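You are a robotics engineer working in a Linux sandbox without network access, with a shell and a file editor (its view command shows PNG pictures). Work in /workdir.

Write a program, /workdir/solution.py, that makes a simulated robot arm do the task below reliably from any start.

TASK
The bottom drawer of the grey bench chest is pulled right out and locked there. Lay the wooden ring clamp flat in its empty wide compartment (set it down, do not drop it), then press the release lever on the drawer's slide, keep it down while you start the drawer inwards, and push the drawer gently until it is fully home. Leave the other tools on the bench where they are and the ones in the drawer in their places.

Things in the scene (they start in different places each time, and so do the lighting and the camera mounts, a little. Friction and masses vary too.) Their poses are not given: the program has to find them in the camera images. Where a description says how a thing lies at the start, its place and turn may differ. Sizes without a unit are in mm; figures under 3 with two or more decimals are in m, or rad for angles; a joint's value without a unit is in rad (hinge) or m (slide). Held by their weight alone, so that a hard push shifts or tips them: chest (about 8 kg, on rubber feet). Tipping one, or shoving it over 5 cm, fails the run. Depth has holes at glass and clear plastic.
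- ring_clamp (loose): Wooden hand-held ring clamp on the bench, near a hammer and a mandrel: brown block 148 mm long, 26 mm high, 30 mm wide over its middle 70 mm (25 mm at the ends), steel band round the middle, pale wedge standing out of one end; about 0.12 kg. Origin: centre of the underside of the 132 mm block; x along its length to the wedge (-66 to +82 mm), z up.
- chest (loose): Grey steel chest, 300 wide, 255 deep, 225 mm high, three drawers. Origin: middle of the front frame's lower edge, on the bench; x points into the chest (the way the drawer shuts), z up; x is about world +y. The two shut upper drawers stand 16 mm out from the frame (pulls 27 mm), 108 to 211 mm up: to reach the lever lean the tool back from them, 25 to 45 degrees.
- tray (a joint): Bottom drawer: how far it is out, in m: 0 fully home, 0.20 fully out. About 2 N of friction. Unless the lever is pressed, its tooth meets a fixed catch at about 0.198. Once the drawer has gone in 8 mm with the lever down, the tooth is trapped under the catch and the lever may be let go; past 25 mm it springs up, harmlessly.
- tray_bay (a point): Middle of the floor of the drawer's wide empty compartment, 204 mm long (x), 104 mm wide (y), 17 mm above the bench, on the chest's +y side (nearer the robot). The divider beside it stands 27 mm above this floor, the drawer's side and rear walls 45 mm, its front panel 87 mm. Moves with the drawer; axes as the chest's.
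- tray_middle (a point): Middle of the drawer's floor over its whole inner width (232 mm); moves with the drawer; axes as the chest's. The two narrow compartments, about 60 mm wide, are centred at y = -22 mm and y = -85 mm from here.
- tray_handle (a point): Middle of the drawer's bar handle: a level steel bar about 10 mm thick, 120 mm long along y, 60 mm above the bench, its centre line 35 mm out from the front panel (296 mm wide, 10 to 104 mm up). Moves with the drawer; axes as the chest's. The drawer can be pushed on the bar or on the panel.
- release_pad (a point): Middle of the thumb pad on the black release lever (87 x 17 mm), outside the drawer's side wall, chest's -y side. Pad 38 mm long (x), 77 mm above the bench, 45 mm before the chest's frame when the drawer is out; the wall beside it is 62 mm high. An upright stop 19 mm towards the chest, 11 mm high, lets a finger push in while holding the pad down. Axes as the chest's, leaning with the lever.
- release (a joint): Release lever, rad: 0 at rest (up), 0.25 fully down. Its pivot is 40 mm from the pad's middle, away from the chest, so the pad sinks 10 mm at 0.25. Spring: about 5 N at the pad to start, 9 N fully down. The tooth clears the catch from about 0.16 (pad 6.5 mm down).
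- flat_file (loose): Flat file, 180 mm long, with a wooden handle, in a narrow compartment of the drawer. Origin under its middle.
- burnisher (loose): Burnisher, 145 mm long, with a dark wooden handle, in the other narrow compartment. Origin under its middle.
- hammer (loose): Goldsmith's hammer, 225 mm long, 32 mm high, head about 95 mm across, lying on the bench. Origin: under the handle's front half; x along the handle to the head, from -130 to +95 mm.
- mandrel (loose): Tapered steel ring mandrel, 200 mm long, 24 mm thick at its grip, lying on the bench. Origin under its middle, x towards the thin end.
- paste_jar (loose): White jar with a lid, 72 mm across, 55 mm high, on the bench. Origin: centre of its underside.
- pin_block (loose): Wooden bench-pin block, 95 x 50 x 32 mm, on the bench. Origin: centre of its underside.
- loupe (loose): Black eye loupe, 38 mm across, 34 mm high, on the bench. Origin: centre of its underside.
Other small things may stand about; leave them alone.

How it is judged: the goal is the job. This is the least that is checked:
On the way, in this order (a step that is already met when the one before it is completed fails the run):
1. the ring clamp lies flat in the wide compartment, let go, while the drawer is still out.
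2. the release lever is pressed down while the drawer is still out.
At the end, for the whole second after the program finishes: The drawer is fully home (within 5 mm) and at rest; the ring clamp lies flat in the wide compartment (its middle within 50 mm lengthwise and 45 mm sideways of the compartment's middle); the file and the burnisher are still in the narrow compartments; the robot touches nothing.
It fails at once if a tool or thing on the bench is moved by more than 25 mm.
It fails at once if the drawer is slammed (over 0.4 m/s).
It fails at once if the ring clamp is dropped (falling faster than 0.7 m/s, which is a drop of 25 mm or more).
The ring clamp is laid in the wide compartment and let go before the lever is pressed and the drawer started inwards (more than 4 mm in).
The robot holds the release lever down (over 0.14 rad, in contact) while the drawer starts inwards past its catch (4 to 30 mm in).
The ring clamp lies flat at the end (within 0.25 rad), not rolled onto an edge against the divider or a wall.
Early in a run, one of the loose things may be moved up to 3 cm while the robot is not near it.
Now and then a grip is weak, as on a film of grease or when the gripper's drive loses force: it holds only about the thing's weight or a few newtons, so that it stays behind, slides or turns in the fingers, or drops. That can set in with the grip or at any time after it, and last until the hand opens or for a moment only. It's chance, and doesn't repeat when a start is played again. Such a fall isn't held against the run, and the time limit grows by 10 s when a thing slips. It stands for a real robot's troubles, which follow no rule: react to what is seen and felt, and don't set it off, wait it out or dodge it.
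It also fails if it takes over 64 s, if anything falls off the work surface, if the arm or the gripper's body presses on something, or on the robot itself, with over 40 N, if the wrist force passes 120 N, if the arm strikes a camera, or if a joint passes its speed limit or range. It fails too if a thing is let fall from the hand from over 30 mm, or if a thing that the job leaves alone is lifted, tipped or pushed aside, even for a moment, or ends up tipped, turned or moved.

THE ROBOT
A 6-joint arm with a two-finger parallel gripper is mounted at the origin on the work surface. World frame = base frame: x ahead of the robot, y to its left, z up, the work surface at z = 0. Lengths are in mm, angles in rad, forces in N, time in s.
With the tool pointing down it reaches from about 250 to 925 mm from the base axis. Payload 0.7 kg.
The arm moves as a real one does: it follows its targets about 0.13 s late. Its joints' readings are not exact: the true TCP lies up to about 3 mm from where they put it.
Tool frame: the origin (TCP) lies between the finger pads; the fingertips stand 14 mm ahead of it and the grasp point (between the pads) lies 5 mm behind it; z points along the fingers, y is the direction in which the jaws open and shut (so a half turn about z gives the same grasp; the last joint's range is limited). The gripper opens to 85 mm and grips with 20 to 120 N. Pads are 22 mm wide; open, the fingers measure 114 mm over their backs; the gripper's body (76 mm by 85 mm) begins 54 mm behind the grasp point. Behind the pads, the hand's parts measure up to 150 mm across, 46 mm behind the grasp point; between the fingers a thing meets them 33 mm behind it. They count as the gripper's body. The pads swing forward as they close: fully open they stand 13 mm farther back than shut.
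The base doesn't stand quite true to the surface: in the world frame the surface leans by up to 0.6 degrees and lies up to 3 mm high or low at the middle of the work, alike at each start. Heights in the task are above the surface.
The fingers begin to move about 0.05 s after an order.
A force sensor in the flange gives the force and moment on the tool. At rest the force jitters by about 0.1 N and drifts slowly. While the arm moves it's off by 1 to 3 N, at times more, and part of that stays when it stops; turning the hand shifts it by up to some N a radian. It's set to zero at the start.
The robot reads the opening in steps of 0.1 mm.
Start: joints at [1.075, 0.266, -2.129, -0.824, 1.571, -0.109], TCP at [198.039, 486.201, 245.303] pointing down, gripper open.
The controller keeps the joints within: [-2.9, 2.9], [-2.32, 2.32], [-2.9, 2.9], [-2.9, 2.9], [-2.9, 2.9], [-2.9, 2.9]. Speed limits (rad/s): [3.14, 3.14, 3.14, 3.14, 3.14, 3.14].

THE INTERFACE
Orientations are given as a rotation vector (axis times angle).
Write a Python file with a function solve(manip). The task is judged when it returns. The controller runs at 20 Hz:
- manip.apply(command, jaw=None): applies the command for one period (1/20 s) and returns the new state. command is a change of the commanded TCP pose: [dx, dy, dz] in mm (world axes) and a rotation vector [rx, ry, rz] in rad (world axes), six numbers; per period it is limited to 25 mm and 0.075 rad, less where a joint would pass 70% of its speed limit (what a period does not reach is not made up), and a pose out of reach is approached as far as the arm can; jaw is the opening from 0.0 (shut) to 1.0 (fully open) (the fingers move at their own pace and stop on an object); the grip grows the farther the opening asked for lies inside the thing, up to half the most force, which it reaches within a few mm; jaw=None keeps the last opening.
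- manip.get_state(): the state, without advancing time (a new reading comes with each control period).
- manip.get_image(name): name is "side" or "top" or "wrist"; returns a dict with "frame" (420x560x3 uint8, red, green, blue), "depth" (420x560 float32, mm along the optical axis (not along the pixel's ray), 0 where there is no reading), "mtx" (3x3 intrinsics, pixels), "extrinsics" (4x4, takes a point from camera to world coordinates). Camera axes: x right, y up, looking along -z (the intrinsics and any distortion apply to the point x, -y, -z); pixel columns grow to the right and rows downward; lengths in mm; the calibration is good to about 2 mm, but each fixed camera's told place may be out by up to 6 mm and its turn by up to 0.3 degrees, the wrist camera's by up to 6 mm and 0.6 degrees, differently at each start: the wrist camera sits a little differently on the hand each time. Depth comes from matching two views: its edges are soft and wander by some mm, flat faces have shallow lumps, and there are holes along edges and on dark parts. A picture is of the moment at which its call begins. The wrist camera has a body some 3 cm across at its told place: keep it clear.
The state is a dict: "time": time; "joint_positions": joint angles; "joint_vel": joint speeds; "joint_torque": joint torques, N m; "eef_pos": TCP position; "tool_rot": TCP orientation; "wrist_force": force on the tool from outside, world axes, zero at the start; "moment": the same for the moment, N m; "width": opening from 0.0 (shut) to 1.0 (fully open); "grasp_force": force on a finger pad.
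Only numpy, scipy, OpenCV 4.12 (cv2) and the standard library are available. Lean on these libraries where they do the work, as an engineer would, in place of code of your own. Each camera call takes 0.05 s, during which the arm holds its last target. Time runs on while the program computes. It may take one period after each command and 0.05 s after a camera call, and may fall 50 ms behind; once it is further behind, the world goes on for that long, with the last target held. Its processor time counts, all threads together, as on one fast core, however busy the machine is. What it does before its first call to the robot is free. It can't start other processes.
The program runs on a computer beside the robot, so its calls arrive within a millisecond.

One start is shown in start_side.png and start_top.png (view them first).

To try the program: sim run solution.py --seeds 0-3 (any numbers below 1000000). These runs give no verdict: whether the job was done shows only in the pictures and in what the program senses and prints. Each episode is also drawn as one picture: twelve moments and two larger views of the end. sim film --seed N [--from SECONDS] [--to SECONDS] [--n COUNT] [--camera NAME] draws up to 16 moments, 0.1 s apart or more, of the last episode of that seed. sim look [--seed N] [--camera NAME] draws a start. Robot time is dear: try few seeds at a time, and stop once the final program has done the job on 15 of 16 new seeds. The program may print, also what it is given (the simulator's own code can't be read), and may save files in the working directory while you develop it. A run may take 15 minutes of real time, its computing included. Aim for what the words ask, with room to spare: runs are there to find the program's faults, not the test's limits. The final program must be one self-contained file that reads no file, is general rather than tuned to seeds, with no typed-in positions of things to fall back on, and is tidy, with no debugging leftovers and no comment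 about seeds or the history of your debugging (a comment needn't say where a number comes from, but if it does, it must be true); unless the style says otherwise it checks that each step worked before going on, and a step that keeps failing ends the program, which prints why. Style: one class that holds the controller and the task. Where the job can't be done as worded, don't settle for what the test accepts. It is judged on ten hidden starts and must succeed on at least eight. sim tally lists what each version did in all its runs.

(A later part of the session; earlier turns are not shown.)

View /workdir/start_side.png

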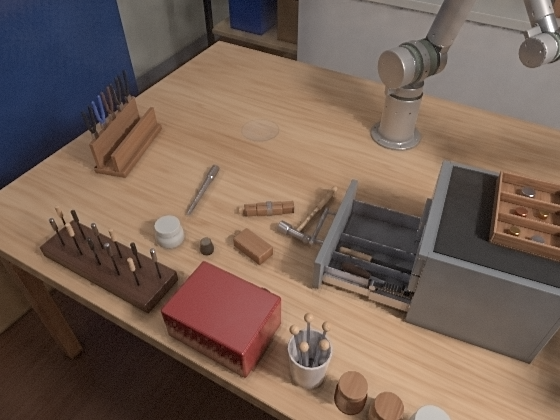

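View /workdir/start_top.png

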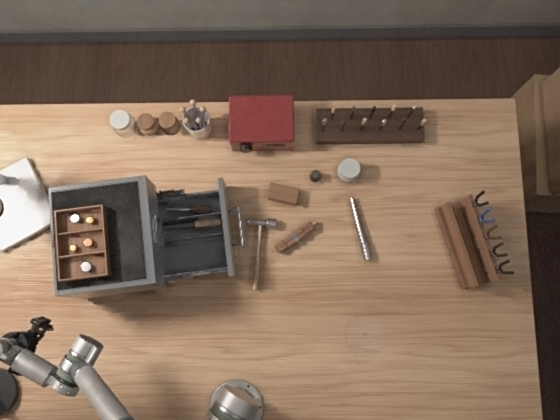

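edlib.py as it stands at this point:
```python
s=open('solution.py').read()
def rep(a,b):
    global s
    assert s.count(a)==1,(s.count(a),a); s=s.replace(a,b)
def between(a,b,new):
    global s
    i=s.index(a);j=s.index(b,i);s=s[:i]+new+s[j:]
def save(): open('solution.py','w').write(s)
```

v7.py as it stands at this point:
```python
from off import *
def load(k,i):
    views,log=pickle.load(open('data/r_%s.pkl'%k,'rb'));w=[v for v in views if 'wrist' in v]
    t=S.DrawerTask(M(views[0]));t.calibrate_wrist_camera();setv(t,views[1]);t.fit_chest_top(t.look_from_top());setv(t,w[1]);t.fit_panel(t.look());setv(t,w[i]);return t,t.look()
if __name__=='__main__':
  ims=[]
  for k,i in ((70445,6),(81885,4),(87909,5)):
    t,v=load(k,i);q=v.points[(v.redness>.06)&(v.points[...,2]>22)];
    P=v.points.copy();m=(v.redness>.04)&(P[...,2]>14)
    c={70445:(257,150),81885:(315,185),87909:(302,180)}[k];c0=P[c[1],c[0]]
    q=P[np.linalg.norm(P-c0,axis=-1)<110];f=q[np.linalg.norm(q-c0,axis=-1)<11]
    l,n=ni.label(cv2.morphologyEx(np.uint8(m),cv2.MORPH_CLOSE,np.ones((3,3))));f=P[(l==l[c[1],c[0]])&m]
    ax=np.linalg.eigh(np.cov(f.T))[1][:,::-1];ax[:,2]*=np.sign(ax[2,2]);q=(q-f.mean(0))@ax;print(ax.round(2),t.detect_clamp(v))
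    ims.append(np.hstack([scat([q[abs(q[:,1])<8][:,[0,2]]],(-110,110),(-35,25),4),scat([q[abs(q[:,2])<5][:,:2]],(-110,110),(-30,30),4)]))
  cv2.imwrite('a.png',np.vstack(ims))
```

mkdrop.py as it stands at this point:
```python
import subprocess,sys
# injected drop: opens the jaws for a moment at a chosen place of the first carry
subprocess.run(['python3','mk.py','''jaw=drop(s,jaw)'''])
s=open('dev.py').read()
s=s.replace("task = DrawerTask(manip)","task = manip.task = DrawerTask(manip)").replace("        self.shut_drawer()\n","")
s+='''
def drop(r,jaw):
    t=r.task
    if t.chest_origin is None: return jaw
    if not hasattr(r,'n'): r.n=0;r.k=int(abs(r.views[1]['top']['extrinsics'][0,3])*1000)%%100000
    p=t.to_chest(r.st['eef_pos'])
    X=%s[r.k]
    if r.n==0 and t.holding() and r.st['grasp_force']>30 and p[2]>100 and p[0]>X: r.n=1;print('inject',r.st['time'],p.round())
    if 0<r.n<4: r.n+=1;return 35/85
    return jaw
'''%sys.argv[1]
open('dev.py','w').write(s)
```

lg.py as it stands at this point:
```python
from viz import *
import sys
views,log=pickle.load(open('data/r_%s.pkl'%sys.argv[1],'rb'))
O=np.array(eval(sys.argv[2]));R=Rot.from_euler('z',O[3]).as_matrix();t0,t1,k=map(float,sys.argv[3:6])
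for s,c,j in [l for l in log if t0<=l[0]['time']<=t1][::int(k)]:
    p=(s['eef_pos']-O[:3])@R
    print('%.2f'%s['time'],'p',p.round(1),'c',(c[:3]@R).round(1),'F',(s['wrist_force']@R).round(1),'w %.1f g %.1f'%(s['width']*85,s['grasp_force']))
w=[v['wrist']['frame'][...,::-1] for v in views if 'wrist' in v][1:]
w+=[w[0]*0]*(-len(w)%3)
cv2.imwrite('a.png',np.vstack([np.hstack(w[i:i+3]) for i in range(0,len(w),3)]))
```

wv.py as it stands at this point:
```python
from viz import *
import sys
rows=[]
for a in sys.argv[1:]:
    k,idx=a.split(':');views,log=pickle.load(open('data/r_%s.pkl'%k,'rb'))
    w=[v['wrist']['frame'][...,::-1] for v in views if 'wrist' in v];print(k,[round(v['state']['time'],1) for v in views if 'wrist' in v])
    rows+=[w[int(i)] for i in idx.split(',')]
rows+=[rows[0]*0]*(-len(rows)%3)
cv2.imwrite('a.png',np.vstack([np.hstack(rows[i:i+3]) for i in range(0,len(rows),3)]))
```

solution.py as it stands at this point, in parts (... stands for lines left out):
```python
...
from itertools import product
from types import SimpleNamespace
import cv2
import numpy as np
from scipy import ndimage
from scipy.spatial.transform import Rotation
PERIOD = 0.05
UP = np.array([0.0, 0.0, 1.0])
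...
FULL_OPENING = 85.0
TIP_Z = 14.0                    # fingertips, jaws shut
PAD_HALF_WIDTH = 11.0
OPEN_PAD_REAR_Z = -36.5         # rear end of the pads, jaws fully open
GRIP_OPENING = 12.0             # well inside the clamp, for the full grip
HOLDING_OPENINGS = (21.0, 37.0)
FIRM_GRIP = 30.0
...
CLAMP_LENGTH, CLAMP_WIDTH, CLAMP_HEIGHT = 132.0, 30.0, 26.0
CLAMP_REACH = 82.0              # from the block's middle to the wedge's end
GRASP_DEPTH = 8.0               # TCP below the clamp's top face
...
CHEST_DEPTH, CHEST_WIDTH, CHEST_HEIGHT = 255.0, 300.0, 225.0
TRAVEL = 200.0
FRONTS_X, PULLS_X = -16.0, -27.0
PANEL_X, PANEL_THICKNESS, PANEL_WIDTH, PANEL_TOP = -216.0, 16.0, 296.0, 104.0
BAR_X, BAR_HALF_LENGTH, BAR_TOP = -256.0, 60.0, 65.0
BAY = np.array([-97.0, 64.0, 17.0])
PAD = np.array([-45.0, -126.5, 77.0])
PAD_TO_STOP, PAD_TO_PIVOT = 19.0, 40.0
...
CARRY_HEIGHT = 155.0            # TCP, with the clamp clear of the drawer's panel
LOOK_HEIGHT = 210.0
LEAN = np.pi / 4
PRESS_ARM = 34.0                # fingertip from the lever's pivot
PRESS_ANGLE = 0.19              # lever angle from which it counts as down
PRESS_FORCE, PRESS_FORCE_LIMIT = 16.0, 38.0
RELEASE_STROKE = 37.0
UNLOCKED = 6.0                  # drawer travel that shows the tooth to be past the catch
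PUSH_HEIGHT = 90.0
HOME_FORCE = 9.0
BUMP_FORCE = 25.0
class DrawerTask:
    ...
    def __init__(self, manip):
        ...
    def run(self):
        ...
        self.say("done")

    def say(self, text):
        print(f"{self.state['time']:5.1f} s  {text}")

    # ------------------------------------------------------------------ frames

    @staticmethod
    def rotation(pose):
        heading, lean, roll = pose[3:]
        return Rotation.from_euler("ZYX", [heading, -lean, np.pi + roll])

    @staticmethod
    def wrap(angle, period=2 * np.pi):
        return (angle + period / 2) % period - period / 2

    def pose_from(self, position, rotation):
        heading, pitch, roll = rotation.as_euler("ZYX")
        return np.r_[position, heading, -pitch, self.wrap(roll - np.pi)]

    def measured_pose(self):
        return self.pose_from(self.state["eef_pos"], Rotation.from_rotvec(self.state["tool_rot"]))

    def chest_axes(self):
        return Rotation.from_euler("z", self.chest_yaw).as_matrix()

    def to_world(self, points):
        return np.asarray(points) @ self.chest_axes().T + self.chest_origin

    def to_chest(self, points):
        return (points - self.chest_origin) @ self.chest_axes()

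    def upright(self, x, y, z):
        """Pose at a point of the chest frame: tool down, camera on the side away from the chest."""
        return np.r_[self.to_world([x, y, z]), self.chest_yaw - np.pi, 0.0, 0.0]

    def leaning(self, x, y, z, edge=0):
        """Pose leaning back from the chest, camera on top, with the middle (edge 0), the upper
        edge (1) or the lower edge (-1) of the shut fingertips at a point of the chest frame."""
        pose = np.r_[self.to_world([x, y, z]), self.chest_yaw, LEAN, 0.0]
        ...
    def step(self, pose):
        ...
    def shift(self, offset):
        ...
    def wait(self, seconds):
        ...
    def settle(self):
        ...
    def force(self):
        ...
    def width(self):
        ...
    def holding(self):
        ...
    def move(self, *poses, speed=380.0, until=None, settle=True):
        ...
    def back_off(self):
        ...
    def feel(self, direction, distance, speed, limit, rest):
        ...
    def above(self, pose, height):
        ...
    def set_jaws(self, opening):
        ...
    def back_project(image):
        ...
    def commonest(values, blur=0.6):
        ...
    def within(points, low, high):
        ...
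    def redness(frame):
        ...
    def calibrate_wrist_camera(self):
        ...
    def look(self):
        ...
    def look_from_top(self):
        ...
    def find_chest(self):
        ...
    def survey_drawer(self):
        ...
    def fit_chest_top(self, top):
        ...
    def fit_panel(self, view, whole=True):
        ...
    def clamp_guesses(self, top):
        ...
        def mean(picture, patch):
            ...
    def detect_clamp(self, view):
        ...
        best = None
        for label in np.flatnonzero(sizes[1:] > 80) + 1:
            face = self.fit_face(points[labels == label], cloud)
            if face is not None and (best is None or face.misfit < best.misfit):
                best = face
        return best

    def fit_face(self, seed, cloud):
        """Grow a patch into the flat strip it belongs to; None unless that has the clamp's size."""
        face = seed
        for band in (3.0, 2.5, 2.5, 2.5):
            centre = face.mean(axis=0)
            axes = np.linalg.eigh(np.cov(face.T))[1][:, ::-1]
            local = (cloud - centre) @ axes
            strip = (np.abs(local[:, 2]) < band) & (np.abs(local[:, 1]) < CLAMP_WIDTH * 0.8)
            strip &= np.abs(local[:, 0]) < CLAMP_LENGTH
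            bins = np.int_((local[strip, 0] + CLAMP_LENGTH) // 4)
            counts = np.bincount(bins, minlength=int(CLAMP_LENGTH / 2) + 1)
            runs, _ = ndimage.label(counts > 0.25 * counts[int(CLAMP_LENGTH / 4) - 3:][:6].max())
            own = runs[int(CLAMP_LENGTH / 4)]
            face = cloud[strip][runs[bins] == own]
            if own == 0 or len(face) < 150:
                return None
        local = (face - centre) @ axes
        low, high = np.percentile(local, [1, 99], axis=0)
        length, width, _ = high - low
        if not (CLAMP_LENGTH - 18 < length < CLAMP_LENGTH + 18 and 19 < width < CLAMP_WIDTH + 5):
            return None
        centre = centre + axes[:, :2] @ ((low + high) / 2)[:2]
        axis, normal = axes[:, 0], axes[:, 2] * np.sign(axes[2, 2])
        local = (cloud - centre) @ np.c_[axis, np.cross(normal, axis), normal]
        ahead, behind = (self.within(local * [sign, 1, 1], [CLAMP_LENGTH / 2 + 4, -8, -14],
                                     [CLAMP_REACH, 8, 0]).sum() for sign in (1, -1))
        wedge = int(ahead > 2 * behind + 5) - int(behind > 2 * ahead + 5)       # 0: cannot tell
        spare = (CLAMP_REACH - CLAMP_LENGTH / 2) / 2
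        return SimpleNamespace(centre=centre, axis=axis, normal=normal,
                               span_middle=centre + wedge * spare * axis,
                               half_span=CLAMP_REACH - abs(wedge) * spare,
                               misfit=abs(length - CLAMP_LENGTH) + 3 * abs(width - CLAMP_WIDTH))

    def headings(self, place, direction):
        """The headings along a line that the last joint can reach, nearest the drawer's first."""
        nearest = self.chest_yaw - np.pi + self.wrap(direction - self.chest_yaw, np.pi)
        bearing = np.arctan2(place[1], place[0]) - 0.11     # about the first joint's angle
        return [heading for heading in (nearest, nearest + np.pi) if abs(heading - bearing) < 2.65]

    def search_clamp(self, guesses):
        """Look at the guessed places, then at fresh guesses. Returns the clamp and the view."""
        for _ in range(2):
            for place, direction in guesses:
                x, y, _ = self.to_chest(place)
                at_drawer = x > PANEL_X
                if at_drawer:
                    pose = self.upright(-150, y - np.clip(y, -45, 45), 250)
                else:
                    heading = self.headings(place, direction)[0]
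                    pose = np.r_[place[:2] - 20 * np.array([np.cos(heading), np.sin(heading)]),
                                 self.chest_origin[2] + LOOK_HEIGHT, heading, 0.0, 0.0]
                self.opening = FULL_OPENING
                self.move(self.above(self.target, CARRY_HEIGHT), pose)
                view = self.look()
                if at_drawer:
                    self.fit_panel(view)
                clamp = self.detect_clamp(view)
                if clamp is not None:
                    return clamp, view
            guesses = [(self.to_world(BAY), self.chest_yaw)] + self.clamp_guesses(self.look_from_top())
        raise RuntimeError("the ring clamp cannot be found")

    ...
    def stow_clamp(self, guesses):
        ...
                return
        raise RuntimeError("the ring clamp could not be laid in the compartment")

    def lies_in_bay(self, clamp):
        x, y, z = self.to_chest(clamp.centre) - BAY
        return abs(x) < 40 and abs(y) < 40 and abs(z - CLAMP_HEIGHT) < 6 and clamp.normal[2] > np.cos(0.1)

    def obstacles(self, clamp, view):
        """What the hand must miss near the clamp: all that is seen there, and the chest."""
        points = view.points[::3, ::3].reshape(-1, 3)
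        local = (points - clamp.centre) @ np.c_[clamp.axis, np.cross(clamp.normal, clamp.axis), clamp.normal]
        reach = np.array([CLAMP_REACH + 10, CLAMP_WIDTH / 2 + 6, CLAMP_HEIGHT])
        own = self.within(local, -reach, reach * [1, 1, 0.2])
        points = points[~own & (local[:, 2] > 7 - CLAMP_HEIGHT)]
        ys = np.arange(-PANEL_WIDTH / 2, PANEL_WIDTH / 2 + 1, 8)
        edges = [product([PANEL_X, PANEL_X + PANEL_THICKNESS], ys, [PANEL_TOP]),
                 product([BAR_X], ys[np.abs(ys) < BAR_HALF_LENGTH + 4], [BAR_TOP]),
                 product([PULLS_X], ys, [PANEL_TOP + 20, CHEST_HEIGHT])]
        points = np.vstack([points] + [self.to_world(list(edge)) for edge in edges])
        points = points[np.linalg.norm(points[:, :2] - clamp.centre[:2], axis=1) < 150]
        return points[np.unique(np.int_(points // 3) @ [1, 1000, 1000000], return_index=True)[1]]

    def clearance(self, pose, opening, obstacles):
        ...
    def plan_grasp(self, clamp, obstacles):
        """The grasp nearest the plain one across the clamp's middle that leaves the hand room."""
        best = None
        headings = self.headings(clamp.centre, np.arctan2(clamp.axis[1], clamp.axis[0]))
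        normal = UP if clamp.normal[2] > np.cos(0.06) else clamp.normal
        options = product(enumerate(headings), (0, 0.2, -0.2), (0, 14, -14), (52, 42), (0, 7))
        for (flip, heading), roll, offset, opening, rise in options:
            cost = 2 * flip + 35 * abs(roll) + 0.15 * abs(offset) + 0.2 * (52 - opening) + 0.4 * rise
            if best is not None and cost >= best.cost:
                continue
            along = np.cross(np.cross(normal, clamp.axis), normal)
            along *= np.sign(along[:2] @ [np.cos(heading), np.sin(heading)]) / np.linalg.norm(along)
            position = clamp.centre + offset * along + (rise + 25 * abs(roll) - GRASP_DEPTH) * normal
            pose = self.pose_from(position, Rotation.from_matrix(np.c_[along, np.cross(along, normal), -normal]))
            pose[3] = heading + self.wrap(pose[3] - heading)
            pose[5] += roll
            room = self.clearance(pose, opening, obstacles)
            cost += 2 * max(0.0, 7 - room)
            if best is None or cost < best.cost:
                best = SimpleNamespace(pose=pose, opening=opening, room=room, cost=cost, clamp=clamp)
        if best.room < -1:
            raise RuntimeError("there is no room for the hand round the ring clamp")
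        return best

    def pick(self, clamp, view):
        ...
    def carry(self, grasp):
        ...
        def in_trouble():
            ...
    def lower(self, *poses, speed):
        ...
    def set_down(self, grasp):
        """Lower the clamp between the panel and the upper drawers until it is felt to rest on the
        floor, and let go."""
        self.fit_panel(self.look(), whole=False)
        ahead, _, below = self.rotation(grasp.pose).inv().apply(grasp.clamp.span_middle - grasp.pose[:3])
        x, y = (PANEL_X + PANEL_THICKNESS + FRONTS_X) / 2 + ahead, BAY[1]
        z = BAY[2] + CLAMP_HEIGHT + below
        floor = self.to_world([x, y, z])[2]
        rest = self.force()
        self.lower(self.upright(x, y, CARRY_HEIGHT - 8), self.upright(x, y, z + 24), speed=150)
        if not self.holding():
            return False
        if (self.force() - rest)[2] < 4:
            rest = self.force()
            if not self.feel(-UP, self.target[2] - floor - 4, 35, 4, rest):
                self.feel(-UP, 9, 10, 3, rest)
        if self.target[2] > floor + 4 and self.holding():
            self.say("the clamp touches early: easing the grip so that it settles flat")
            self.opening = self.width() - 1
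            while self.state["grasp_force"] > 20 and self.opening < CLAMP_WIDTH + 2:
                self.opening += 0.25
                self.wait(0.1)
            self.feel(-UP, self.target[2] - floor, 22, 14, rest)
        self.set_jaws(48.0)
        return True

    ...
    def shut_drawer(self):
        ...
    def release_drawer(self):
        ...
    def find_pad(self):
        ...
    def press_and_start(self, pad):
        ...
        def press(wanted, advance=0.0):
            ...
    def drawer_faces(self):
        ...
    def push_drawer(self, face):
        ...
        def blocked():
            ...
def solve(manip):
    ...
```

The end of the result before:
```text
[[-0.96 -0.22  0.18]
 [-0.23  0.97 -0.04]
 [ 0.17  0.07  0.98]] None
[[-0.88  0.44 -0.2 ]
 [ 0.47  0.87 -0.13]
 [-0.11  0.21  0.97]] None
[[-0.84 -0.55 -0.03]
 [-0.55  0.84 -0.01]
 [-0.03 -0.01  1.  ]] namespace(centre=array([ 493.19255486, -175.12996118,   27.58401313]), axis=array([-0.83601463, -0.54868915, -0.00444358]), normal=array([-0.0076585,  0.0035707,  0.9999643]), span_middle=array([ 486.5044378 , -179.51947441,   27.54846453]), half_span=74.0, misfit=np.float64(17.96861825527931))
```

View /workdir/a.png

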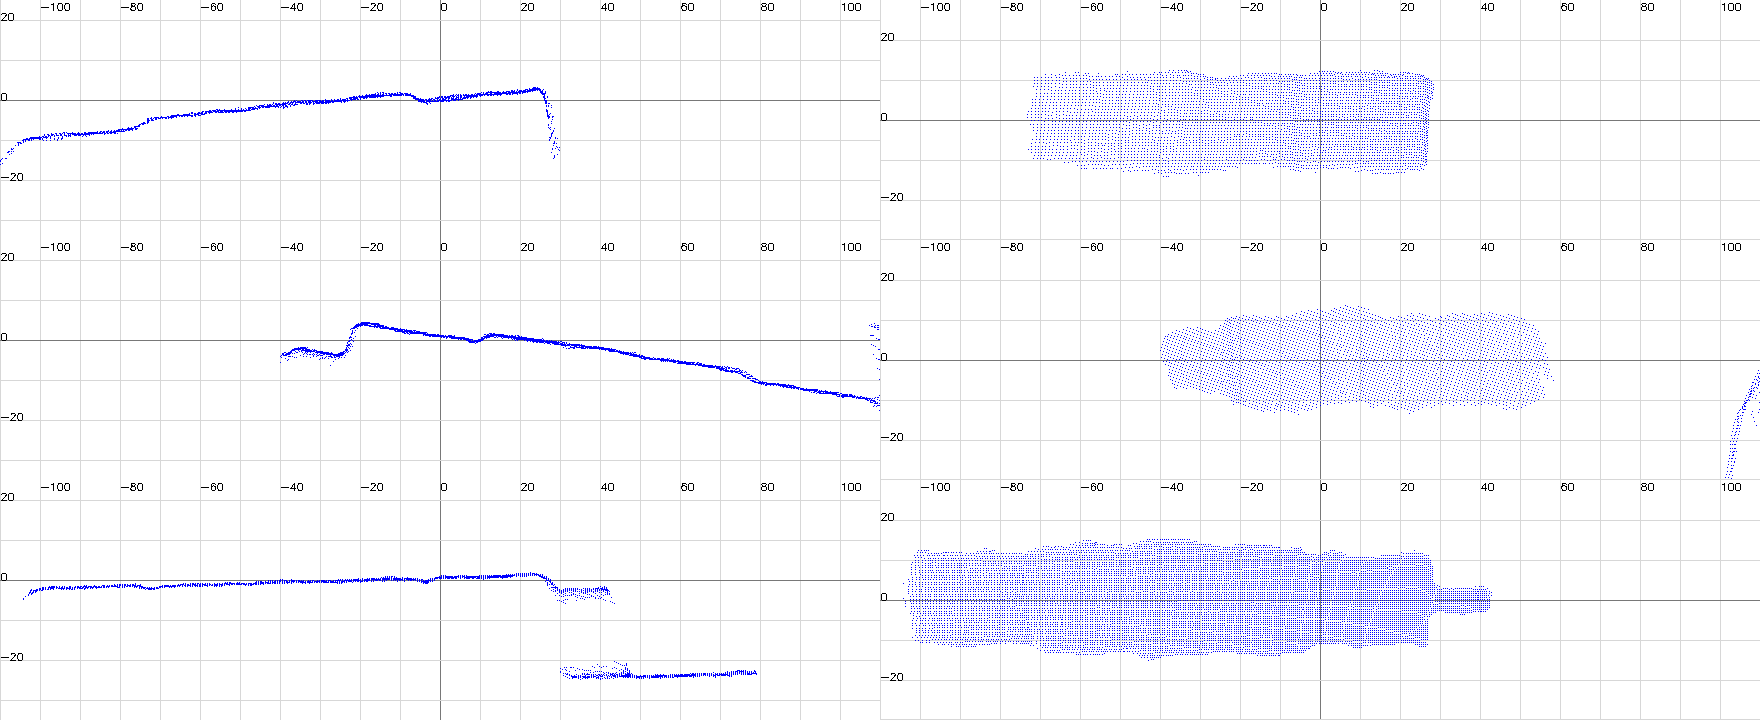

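```bash
cd /workdir; python3 - <<'E'
from edlib import *
between("    def fit_face","        low, high = np.percentile(local, [1, 99]",'''    @staticmethod
    def unbroken(values, step, share):
        """Which of the values belong to the well-filled stretch that contains zero."""
        bins = np.int_(np.round(values / step))
        zero = max(3, -bins.min(initial=0))
        counts = np.bincount(bins + zero, minlength=zero + 4)
        runs, _ = ndimage.label(counts > share * counts[zero - 3:zero + 4].max())
        return (runs[bins + zero] == runs[zero]) & (runs[zero] > 0)

    def fit_face(self, patch, cloud):
        """Grow a patch into the flat strip it belongs to; None unless that has the clamp's size."""
        face = patch
        for band in (5.0, 5.0, 4.0, 3.0, 2.7):
            centre = face.mean(axis=0)
            axes = np.linalg.eigh(np.cov(face.T))[1][:, ::-1]
            reach = np.array([CLAMP_LENGTH, 0.8 * CLAMP_WIDTH, band])
            face = cloud[self.within((cloud - centre) @ axes, -reach, reach)]
            face = face[self.unbroken((face - centre) @ axes[:, 0], 5.0, 0.36)]
            face = face[self.unbroken((face - centre) @ axes[:, 1], 3.0, 0.15)]
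            if len(face) < 150:
                return None
        local = (face - centre) @ axes
''')
rep('''        return SimpleNamespace(centre=centre, axis=axis, normal=normal,
''','''        in_middle = np.abs((face - centre) @ axis) < 35         # on its side the wider middle stands proud
        height = (face - centre) @ normal
        on_side = np.median(height[in_middle]) - np.median(height[~in_middle]) > 1.3
        return SimpleNamespace(centre=centre, axis=axis, normal=normal, on_side=on_side,
''')
rep("(0, 0.2, -0.2), (0, 14, -14), (52, 42), (0, 7))","(0, 0.2, -0.2, 0.35, -0.35), (0, 14, -14), (52, 42), (0, 7))")
between("    def search_clamp","    def obstacles",'''    def viewpoint(self, place, direction):
        """A pose from which the wrist camera sees the clamp if it lies about there."""
        x, y, _ = self.to_chest(place)
        if x > PANEL_X:
            return self.upright(-150, y - np.clip(y, -45, 45), 250)
        heading = self.headings(place, direction)[0]
        return np.r_[place[:2] - 20 * np.array([np.cos(heading), np.sin(heading)]),
                     self.chest_origin[2] + LOOK_HEIGHT, heading, 0.0, 0.0]

    def search_clamp(self, guesses):
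        """Look at the guessed places, then at fresh guesses. Returns the clamp and the view."""
        visited = []
        for last_round in (False, True):
            for place, direction in guesses:
                pose = self.viewpoint(place, direction)
                if any(np.linalg.norm(pose - other) < 30 for other in visited):
                    continue
                visited.append(pose)
                self.opening = FULL_OPENING
                self.move(self.above(self.target, CARRY_HEIGHT), pose)
                view = self.look()
                if self.to_chest(place)[0] > PANEL_X:
                    self.fit_panel(view)
                clamp = self.detect_clamp(view)
                if clamp is not None:
                    return clamp, view
            if not last_round:
                guesses = self.clamp_guesses(self.look_from_top())
                guesses.insert(1, (self.to_world(BAY), self.chest_yaw))
        raise RuntimeError("the ring clamp cannot be found")

    # ------------------------------------------------------------------ stowing the clamp

    def stow_clamp(self, guesses):
        """Pick and place until the clamp is seen lying flat in the wide compartment."""
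        clamp, view = self.search_clamp(guesses)
        for _ in range(5):
            self.say(f"clamp at {self.to_chest(clamp.centre).round(1)} in the chest frame"
                     + (", on its side" if clamp.on_side else ""))
            if self.rests_in_bay(clamp) and clamp.on_side:
                self.roll_flat(clamp)
            else:
                grasp = self.pick(clamp, view)
                if grasp is not None and self.carry(grasp) and self.set_down(grasp):
                    self.say("clamp set down")
                else:
                    self.say("the grip has failed")
                    self.set_jaws(max(self.width(), 42.0))
            hand = self.target[:3].copy()
            guesses = [(hand + share * (clamp.centre - hand), self.target[3]) for share in (0.0, 0.6)]
            self.move(self.above(self.target, CARRY_HEIGHT - 30), speed=250, settle=False)
            clamp, view = self.search_clamp(guesses)
            if self.rests_in_bay(clamp) and not clamp.on_side:
                return
        raise RuntimeError("the ring clamp could not be laid in the compartment")

    def rests_in_bay(self, clamp):
        """Whether the clamp lies level on the wide compartment's floor."""
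        x, y, z = self.to_chest(clamp.centre) - BAY
        return abs(x) < 45 and abs(y) < 42 and abs(z - CLAMP_HEIGHT) < 7 and clamp.normal[2] > np.cos(0.12)

    def roll_flat(self, clamp):
        """Tip the clamp off its side, towards the compartment's middle: press lightly on the edge
        of its top with the shut fingertips and draw that edge over."""
        x, y, _ = self.to_chest(clamp.centre) - BAY
        heading = self.headings(clamp.centre, np.arctan2(clamp.axis[1], clamp.axis[0]))[0]
        along = np.array([np.cos(heading), np.sin(heading), 0.0])
        over = np.cross(UP, along) * (1 if y > 0 else -1)
        top = clamp.centre + np.clip(x, 0, 25) * along + CLAMP_HEIGHT / 2 * over
        start = np.r_[top + (TIP_Z + 8) * UP, heading, 0.0, 0.0]
        self.opening = 0.0
        self.move(self.above(start, CARRY_HEIGHT), self.above(start, 100), start, speed=250)
        rest = self.force()
        if self.feel(-UP, 14, 10, 2.5, rest):
            angles = np.linspace(-0.22, 0.6, 26)                # of the contact, about the lower edge
            for sideways, up in np.diff(CLAMP_WIDTH * np.c_[np.sin(angles), np.cos(angles)], axis=0):
                give = np.clip(0.06 * ((self.force() - rest)[2] - 6), -0.4, 0.6)
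                self.shift(sideways * over + (up + give) * UP)
            self.wait(0.15)
            self.move(self.target + np.r_[8 * over + 22 * UP, 0, 0, 0], speed=60, settle=False)

''')
rep("        z = BAY[2] + CLAMP_HEIGHT + below\n","        z = BAY[2] + (CLAMP_WIDTH - 1 if grasp.clamp.on_side else CLAMP_HEIGHT) + below\n")
save()
E
cat > v8.py <<'E'
from v7 import *
import os
for f in sorted(glob.glob('data/r_*.pkl')):
    k=f[7:-4];n=len([v for v in pickle.load(open(f,'rb'))[0] if 'wrist' in v]);print(k)
    for i in range(2,n):
        t,v=load(k,i)
        if t.state['width']<.4: continue
        t0=time.process_time();c=t.detect_clamp(v);dt=time.process_time()-t0
        if c is None: print('  ',i,None);continue
        try: g=t.plan_grasp(c,t.obstacles(c,v));g=(g.pose[3:].round(2),g.opening,round(g.room,1),round(g.cost,1))
        except RuntimeError as e:g=e
        print('  ',i,t.to_chest(c.centre).round(1),c.normal.round(2),c.on_side,c.half_span,round(c.misfit),g,round(dt,2),round(time.process_time()-t0,2))
E
python3 v8.py
```

```text
1595
   2 [-367.    71.3   25.7] [-0.02  0.01  1.  ] False 74.0 16 (array([-2.12, -0.  ,  0.  ]), 52, np.float64(58.0), 0.0) 0.04 0.05
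   3 [-367.3   71.6   25.5] [-0.  0.  1.] False 74.0 16 (array([-2.13, -0.  ,  0.  ]), 52, np.float64(58.2), 0.0) 0.04 0.04
   5 [-98.6  63.9  41.6] [-0. -0.  1.] False 74.0 19 (array([-1.48, -0.  ,  0.  ]), 42, np.float64(8.1), 2.0) 0.08 0.09
2264
   2 [-363.6  -13.6   25.9] [0.01 0.   1.  ] False 74.0 20 (array([-1.2, -0. ,  0. ]), 52, np.float64(41.9), 0.0) 0.04 0.05
   3 [-364.6  -14.3   25.1] [-0.  0.  1.] False 74.0 20 (array([-1.2, -0. ,  0. ]), 52, np.float64(43.4), 0.0) 0.03 0.04
   5 [-116.8   62.    42.4] [ 0.   -0.01  1.  ] False 74.0 20 (array([-1.61, -0.  , -0.  ]), 42, np.float64(7.0), 2.0) 0.08 0.09
4745
   2 [-361.6   59.1   25.8] [0. 0. 1.] False 74.0 17 (array([-1.55, -0.  ,  0.  ]), 52, np.float64(53.4), 0.0) 0.05 0.06
   3 [-361.8   58.7   25.2] [0. 0. 1.] False 74.0 17 (array([-1.55, -0.  ,  0.  ]), 52, np.float64(55.3), 0.0) 0.03 0.04
   5 [-98.1  62.7  41.7] [ 0.02 -0.    1.  ] False 74.0 20 (array([-1.7, -0. ,  0. ]), 42, np.float64(8.3), 2.0) 0.08 0.09
70445
   2 [-427.9   10.5   25.5] [-0.01  0.    1.  ] False 74.0 19 (array([-2.36, -0.  , -0.  ]), 52, np.float64(24.3), 0.0) 0.06 0.07
   3 [-428.5   10.6   25.2] [-0.01  0.    1.  ] False 74.0 16 (array([-2.38, -0.  ,  0.  ]), 52, np.float64(25.1), 0.0) 0.04 0.04
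   4 None
   5 None
   6 [-306.     3.7   44. ] [0.26 0.01 0.97] True 74.0 23 (array([-2.89,  0.25, -0.26]), 52, np.float64(9.8), 7.0) 0.11 0.14
   7 None
   8 None
81393
   2 [-439.8 -107.5   25. ] [ 0.01 -0.    1.  ] False 74.0 22 (array([-1.97, -0.  ,  0.  ]), 52, np.float64(39.6), 0.0) 0.05 0.06
   3 [-440.6 -107.5   24.3] [0. 0. 1.] False 74.0 19 (array([-1.97, -0.  ,  0.  ]), 52, np.float64(41.2), 0.0) 0.03 0.04
   5 [-97.1  62.   42.2] [ 0.01 -0.    1.  ] False 74.0 19 (array([-1.62, -0.  ,  0.  ]), 42, np.float64(7.8), 2.0) 0.06 0.07
81885
   2 [-448.3   22.5   25.5] [-0.01 -0.    1.  ] False 74.0 19 (array([-1.49, -0.  ,  0.  ]), 52, np.float64(61.9), 0.0) 0.04 0.04
   3 [-446.7   22.1   25.1] [ 0. -0.  1.] False 74.0 19 (array([-1.49, -0.  ,  0.  ]), 52, np.float64(59.6), 0.0) 0.03 0.04
   4 [-147.8   53.3   60.6] [-0.32 -0.07  0.94] True 74.0 21 (array([-0.51,  0.25, -0.13]), 42, np.float64(7.6), 17.1) 0.09 0.14
   5 [-147.6   53.5   60.5] [-0.32 -0.08  0.94] True 74.0 21 (array([-0.51,  0.25, -0.12]), 42, np.float64(7.4), 17.1) 0.08 0.13
   6 None
   7 None
   8 None
87002
   2 [-511.4  -70.5   25. ] [-0. -0.  1.] False 74.0 19 (array([-1.06, -0.  ,  0.  ]), 52, np.float64(9.6), 0.0) 0.04 0.05
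   3 [-511.7  -70.6   24.7] [ 0. -0.  1.] False 74.0 19 (array([-1.06, -0.  ,  0.  ]), 52, np.float64(8.6), 0.0) 0.03 0.04
   5 [-97.9  62.   42.5] [-0.   -0.01  1.  ] False 74.0 19 (array([-1.64, -0.  ,  0.  ]), 42, np.float64(7.1), 2.0) 0.07 0.08
87909
   2 [-393.4    9.9   25.9] [-0.01  0.01  1.  ] False 74.0 21 (array([-2.92, -0.  , -0.  ]), 52, np.float64(25.9), 0.0) 0.04 0.05
   3 [-393.1    9.6   25.4] [-0.01  0.    1.  ] False 74.0 19 (array([-2.92, -0.  ,  0.  ]), 52, np.float64(26.8), 0.0) 0.04 0.05
   4 [-373.8   -3.6   26.7] [-0.02  0.01  1.  ] False 82.0 30 (array([-2.57, -0.  ,  0.  ]), 52, np.float64(18.9), 0.0) 0.08 0.08
   5 [-380.4    3.6   25.3] [-0.01  0.    1.  ] False 74.0 19 (array([-2.56, -0.  ,  0.  ]), 52, np.float64(19.9), 0.0) 0.05 0.06
   6 [-380.3    1.1   25.6] [-0.01  0.    1.  ] False 74.0 23 (array([-2.56, -0.  , -0.  ]), 52, np.float64(19.6), 0.0) 0.05 0.06
   7 [-380.4    3.3   25.3] [-0.01  0.    1.  ] False 74.0 21 (array([-2.56, -0.  ,  0.  ]), 52, np.float64(19.3), 0.0) 0.06 0.06
   9 [-101.6   63.4   42. ] [-0.01 -0.01  1.  ] False 74.0 20 (array([-1.61, -0.  ,  0.  ]), 42, np.float64(8.6), 2.0) 0.11 0.12
92446
   2 [-508.8   72.8   25.4] [-0.01  0.01  1.  ] False 74.0 17 (array([-2.39, -0.  ,  0.  ]), 52, np.float64(24.6), 0.0) 0.04 0.05
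   3 [-509.9   74.2   25.1] [-0.    0.01  1.  ] False 74.0 19 (array([-2.39, -0.  ,  0.  ]), 52, np.float64(24.5), 0.0) 0.03 0.04
   5 [-99.3  61.4  41.5] [ 0. -0.  1.] False 74.0 20 (array([-1.58, -0.  ,  0.  ]), 42, np.float64(9.1), 2.0) 0.06 0.07
94916
   2 [-333.6  -80.3   25.7] [-0.   -0.01  1.  ] False 74.0 19 (array([-0.55, -0.  ,  0.  ]), 52, np.float64(17.4), 0.0) 0.08 0.09
   3 [-333.3  -78.9   25.2] [-0.   -0.01  1.  ] False 74.0 17 (array([-0.55, -0.  ,  0.  ]), 52, np.float64(17.6), 0.0) 0.07 0.08
   5 [-102.6   57.6   42.3] [-0.01 -0.01  1.  ] False 74.0 17 (array([-1.5, -0. ,  0. ]), 42, np.float64(9.7), 2.0) 0.13 0.14
96076
   2 [-320.3  100.7   26. ] [-0.   -0.01  1.  ] False 74.0 20 (array([-2.75, -0.  ,  0.  ]), 52, np.float64(17.0), 0.0) 0.05 0.06
   3 [-319.6  101.8   24.9] [-0. -0.  1.] False 74.0 21 (array([-2.76, -0.  ,  0.  ]), 52, np.float64(19.9), 0.0) 0.02 0.02
   5 [-98.1  62.1  41.9] [ 0.01 -0.    1.  ] False 74.0 21 (array([-1.48, -0.  ,  0.  ]), 42, np.float64(8.0), 2.0) 0.06 0.07
97339
   2 [-513.3   -2.9   24.9] [-0.01  0.01  1.  ] False 74.0 21 (array([-2.74, -0.  ,  0.2 ]), 42, np.float64(8.8), 9.0) 0.04 0.08
   3 [-512.1   -2.3   24.6] [-0.01  0.02  1.  ] False 74.0 17 (array([-2.74, -0.  ,  0.2 ]), 42, np.float64(6.8), np.float64(9.5)) 0.05 0.09
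   4 [-525.4   -7.1   24.8] [-0.01  0.01  1.  ] False 74.0 18 (array([-2.73, -0.  ,  0.2 ]), 42, np.float64(3.0), np.float64(19.1)) 0.04 0.17
   5 [-524.4   -7.7   24.7] [-0.01  0.02  1.  ] False 74.0 18 there is no room for the hand round the ring clamp 0.05 0.2
   7 [-97.6  63.2  41.8] [ 0.01 -0.    1.  ] False 74.0 18 (array([-1.46, -0.  ,  0.  ]), 42, np.float64(8.1), 2.0) 0.09 0.1
```

```bash
cd /workdir; python3 - <<'E'
from edlib import *
rep('''            cost += 2 * max(0.0, 7 - room)
            if best is None or cost < best.cost:
                best = SimpleNamespace(pose=pose, opening=opening, room=room, cost=cost, clamp=clamp)
        if best.room < -1:
''','''            cost += 2 * max(0.0, 7 - room) + 5 * max(0.0, 3 - room)
            if room > -1 and (best is None or cost < best.cost):
                best = SimpleNamespace(pose=pose, opening=opening, cost=cost, clamp=clamp)
        if best is None:
''')
save()
E
sed -i 's/round(g.room,1),//' v8.py; python3 v8.py | tail -6
python3 mkdrop.py "{87909:-310,70445:-290,81885:-240,94916:-215}"; sim run dev.py --seeds 0-3; sim tally | tail -3
```

```text
97339
   2 [-513.3   -2.9   24.9] [-0.01  0.01  1.  ] False 74.0 21 (array([-2.74, -0.  ,  0.2 ]), 42, 9.0) 0.04 0.07
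   3 [-512.1   -2.3   24.6] [-0.01  0.02  1.  ] False 74.0 17 (array([-2.74, -0.  ,  0.2 ]), 42, np.float64(9.5)) 0.04 0.06
   4 [-525.4   -7.1   24.8] [-0.01  0.01  1.  ] False 74.0 18 (array([-2.73, -0.  ,  0.2 ]), 42, np.float64(19.2)) 0.03 0.12
   5 [-524.4   -7.7   24.7] [-0.01  0.02  1.  ] False 74.0 18 (array([-2.74, -0.  ,  0.35]), 42, np.float64(29.6)) 0.04 0.13
   7 [-97.6  63.2  41.8] [ 0.01 -0.    1.  ] False 74.0 18 (array([-1.46, -0.  ,  0.  ]), 42, 2.0) 0.06 0.07
seed 0: ran (42.98 s, 0.08 s of it while the program computed)
  peaks (forces smoothed over 0.04 s; joint_speed as a share of its limit): {'wrist_N': 15.79, 'joint_speed': 0.41}
  printed:
      3.0 s  chest at [514.  204.1   2.4], yaw 1.522
      4.6 s  clamp at [-393.5   10.    25.7] in the chest frame
    inject 9.4333 [-307.   44.  156.]
     10.0 s  the grip has failed
     12.6 s  clamp at [-385.3   31.1   28.6] in the chest frame, on its side
     21.5 s  clamp set down
     23.2 s  clamp at [-99.8  61.7  44.9] in the chest frame, on its side
     29.4 s  clamp at [-100.3   71.5   45.4] in the chest frame, on its side
     35.6 s  clamp at [-99.4  68.5  44.7] in the chest frame, on its side
     41.6 s  stopped: the ring clamp could not be laid in the compartment
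    log 87909
seed 1: ran (24.11 s, 0.11 s of it while the program computed)
  peaks (forces smoothed over 0.04 s; joint_speed as a share of its limit): {'wrist_N': 7.18, 'joint_speed': 0.46}
  printed:
      2.9 s  chest at [494.6 199.8   2. ], yaw 1.684
      4.2 s  clamp at [-428.2   10.8   25.4] in the chest frame
    inject 9.0083 [-288.   55.  156.]
      9.7 s  the grip has failed
     12.6 s  clamp at [-339.5  124.    37. ] in the chest frame
     21.1 s  clamp set down
     22.8 s  done
    log 70445
seed 2: ran (19.52 s, 0.17 s of it while the program computed)
  peaks (forces smoothed over 0.04 s; joint_speed as a share of its limit): {'wrist_N': 5.33, 'joint_speed': 0.34}
  printed:
      3.0 s  chest at [577.6 181.2   2.4], yaw 1.440
      4.5 s  clamp at [-447.6   22.4   25.4] in the chest frame
    inject 9.425 [-235.   63.  156.]
     10.2 s  the grip has failed
     18.2 s  stopped: the ring clamp cannot be found
    log 81885
seed 3: ran (42.38 s, 0.08 s of it while the program computed)
  peaks (forces smoothed over 0.04 s; joint_speed as a share of its limit): {'wrist_N': 10.44, 'joint_speed': 0.5}
  printed:
      2.9 s  chest at [523.3 147.6   2.4], yaw 1.582
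      4.4 s  clamp at [-333.5  -78.3   25.6] in the chest frame
    inject 9.6833 [-211.   64.  156.]
     10.2 s  the grip has failed
     12.1 s  clamp at [-152.5   54.1   59.9] in the chest frame, on its side
     21.0 s  clamp set down
     22.7 s  clamp at [-101.1   55.9   45. ] in the chest frame, on its side
     28.8 s  clamp at [-101.1   53.2   45.4] in the chest frame, on its side
     34.9 s  clamp at [-101.7   50.3   45.4] in the chest frame, on its side
     41.0 s  stopped: the ring clamp could not be laid in the compartment
    log 94916
seed 0 drawn, picture: /workdir/pics/film_30_0.png
seed 1 drawn, picture: /workdir/pics/film_30_1.png
seed 2 drawn, picture: /workdir/pics/film_30_2.png
seed 3 drawn, picture: /workdir/pics/film_30_3.png
4 run
version 8, dev.py: 4 runs, on seeds 0-3; peak wrist force 9 N, highest fall 73 mm, largest shift of a thing to be left alone 6 mm
version 9, dev.py: 4 runs, on seeds 0-3; peak wrist force 16 N, highest fall 50 mm, largest shift of a thing to be left alone 12 mm
The program as it stands hasn't run.
```

```bash
cd /workdir; python3 lg.py 94916 "[523.3,147.6,2.4,1.582]" 23.8 27.4 2; python3 wv.py 81885:4,5,6 70445:5,6 94916:7,8 87909:8,9; sim film --seed 3 --from 25 --to 27.4 --n 12 --camera wrist
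```

View /workdir/a.png

```text
23.83 p [-103.6   64.9   88.5] c [ 0.   0.  -4.1] F [-0.1  0.1 -0.9] w 0.0 g 0.0
23.93 p [-103.6   65.8   74.9] c [ 0.   0.  -0.4] F [-1.   0.1 -0.4] w 0.0 g 0.0
24.03 p [-103.2   66.3   70.3] c [0. 0. 0.] F [-1.5  0.2 -0.6] w 0.0 g 0.0
24.13 p [-102.2   66.8   69.6] c [0. 0. 0.] F [-1.4  1.  -0.7] w 0.0 g 0.0
24.23 p [-101.3   67.3   69.3] c [0. 0. 0.] F [-1.5  1.4 -0.1] w 0.0 g 0.0
24.33 p [-100.8   67.9   68.7] c [ 0.   0.  -0.5] F [-1.   1.2 -0.6] w 0.0 g 0.0
24.43 p [-100.4   68.2   67.9] c [ 0.   0.  -0.5] F [-2.   1.4 -0.1] w 0.0 g 0.0
24.53 p [-100.3   68.4   66.6] c [ 0.   0.  -0.5] F [-2.   0.8 -0.3] w 0.0 g 0.0
24.63 p [-100.2   68.6   65.3] c [ 0.   0.  -0.5] F [-2.   0.9 -0.5] w 0.0 g 0.0
24.73 p [-100.2   68.7   64.2] c [ 0.   0.  -0.5] F [-2.2  1.1 -0.5] w 0.0 g 0.0
24.83 p [-100.3   68.7   63.1] c [ 0.   0.  -0.5] F [-1.7  1.  -0.8] w 0.0 g 0.0
24.93 p [-100.2   68.8   62.1] c [ 0.   0.  -0.5] F [-1.6  0.9 -0.5] w 0.0 g 0.0
25.03 p [-100.2   68.8   61.1] c [ 0.   0.  -0.5] F [-0.9  0.7 -0.2] w 0.0 g 0.0
25.13 p [-100.3   68.7   60.1] c [ 0.   0.  -0.5] F [-1.   1.1 -0.5] w 0.0 g 0.0
25.23 p [-100.3   68.2   59.8] c [ 0.2 -0.4  1.9] F [-1.   3.7  9.5] w 0.0 g 5.1
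25.33 p [-100.3   68.2   59.8] c [0.  1.  0.4] F [-1.5  3.1  9.1] w 0.0 g 4.7
25.43 p [-100.3   68.9   59.9] c [0.  1.  0.4] F [-1.6 -1.2  8.3] w 0.0 g 4.3
25.53 p [-100.2   70.8   60.2] c [0.  1.  0.2] F [-2.3 -1.2  7. ] w 0.0 g 3.9
25.63 p [-100.2   73.1   60.5] c [0.  1.  0.1] F [-3.  -1.   7.5] w 0.0 g 3.8
25.73 p [-100.2   75.2   60.7] c [0.  1.  0.1] F [-2.4  0.4  7.9] w 0.0 g 3.9
25.83 p [-100.1   77.4   60.7] c [ 0.  1. -0.] F [-3.1 -0.   7.9] w -0.0 g 3.9
25.93 p [-100.1   79.7   60.6] c [ 0.   1.  -0.1] F [-3.2  0.7  5.9] w -0.0 g 3.1
26.03 p [-100.    82.    60.5] c [ 0.   0.9 -0.4] F [-3.1  1.4  2.3] w -0.0 g 1.5
26.13 p [-99.9  84.1  60.7] c [ 0.   0.9 -0.7] F [-0.7  0.5 -0.6] w 0.0 g 0.0
26.23 p [-99.8  85.3  61.2] c [ 0.   0.9 -0.8] F [-1.2  0.8 -0.4] w 0.0 g 0.0
26.33 p [-99.8  87.   60.1] c [ 0.   0.9 -0.8] F [-1.9  0.3 -0.6] w 0.0 g 0.0
26.43 p [-99.7  88.9  58.2] c [ 0.   0.8 -0.9] F [-1.7  0.2 -0.2] w 0.0 g 0.0
26.53 p [-99.7  90.7  56.2] c [0. 0. 0.] F [-1.8  0.9 -0.7] w 0.0 g 0.0
26.63 p [-99.6  91.9  54.8] c [0. 0. 0.] F [-1.6  0.7 -0.6] w 0.0 g 0.0
26.73 p [-99.6  92.   54.7] c [0.  0.2 0.4] F [-2.   0.7 -0.4] w 0.0 g 0.0
26.83 p [-99.5  92.3  54.6] c [0.  0.6 1.7] F [-1.6  0.5 -0.3] w 0.0 g 0.0
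26.93 p [-99.5  93.6  55.7] c [0.  1.  2.6] F [-1.6  0.3 -1.4] w 0.0 g 0.0
27.03 p [-99.4  95.3  60.4] c [0.  1.  2.8] F [-2.2  0.5 -1.2] w 0.0 g 0.0
27.13 p [-99.3  96.8  66.8] c [0.  0.8 2.3] F [-2.5  1.5 -1. ] w 0.0 g 0.0
27.23 p [-99.3  98.3  72.5] c [0.  0.4 1. ] F [-1.3  1.2 -1.1] w 0.0 g 0.0
27.33 p [-99.3  99.1  76. ] c [0.  0.  0.1] F [-2.   1.3 -1. ] w 0.0 g 0.0
81885 [0.0, 3.0, 4.5, 5.4, 12.0, 13.1, 14.9, 16.8, 18.2]
70445 [0.0, 2.9, 4.2, 5.2, 11.5, 12.6, 13.7, 18.0, 22.8]
94916 [0.0, 2.9, 4.4, 5.5, 12.1, 13.8, 18.3, 22.7, 28.8, 34.9, 41.0]
87909 [0.0, 3.0, 4.6, 5.5, 11.7, 12.6, 13.7, 18.3, 23.2, 29.4, 35.6, 41.6]
picture: /workdir/pics/part_0_3.png
```

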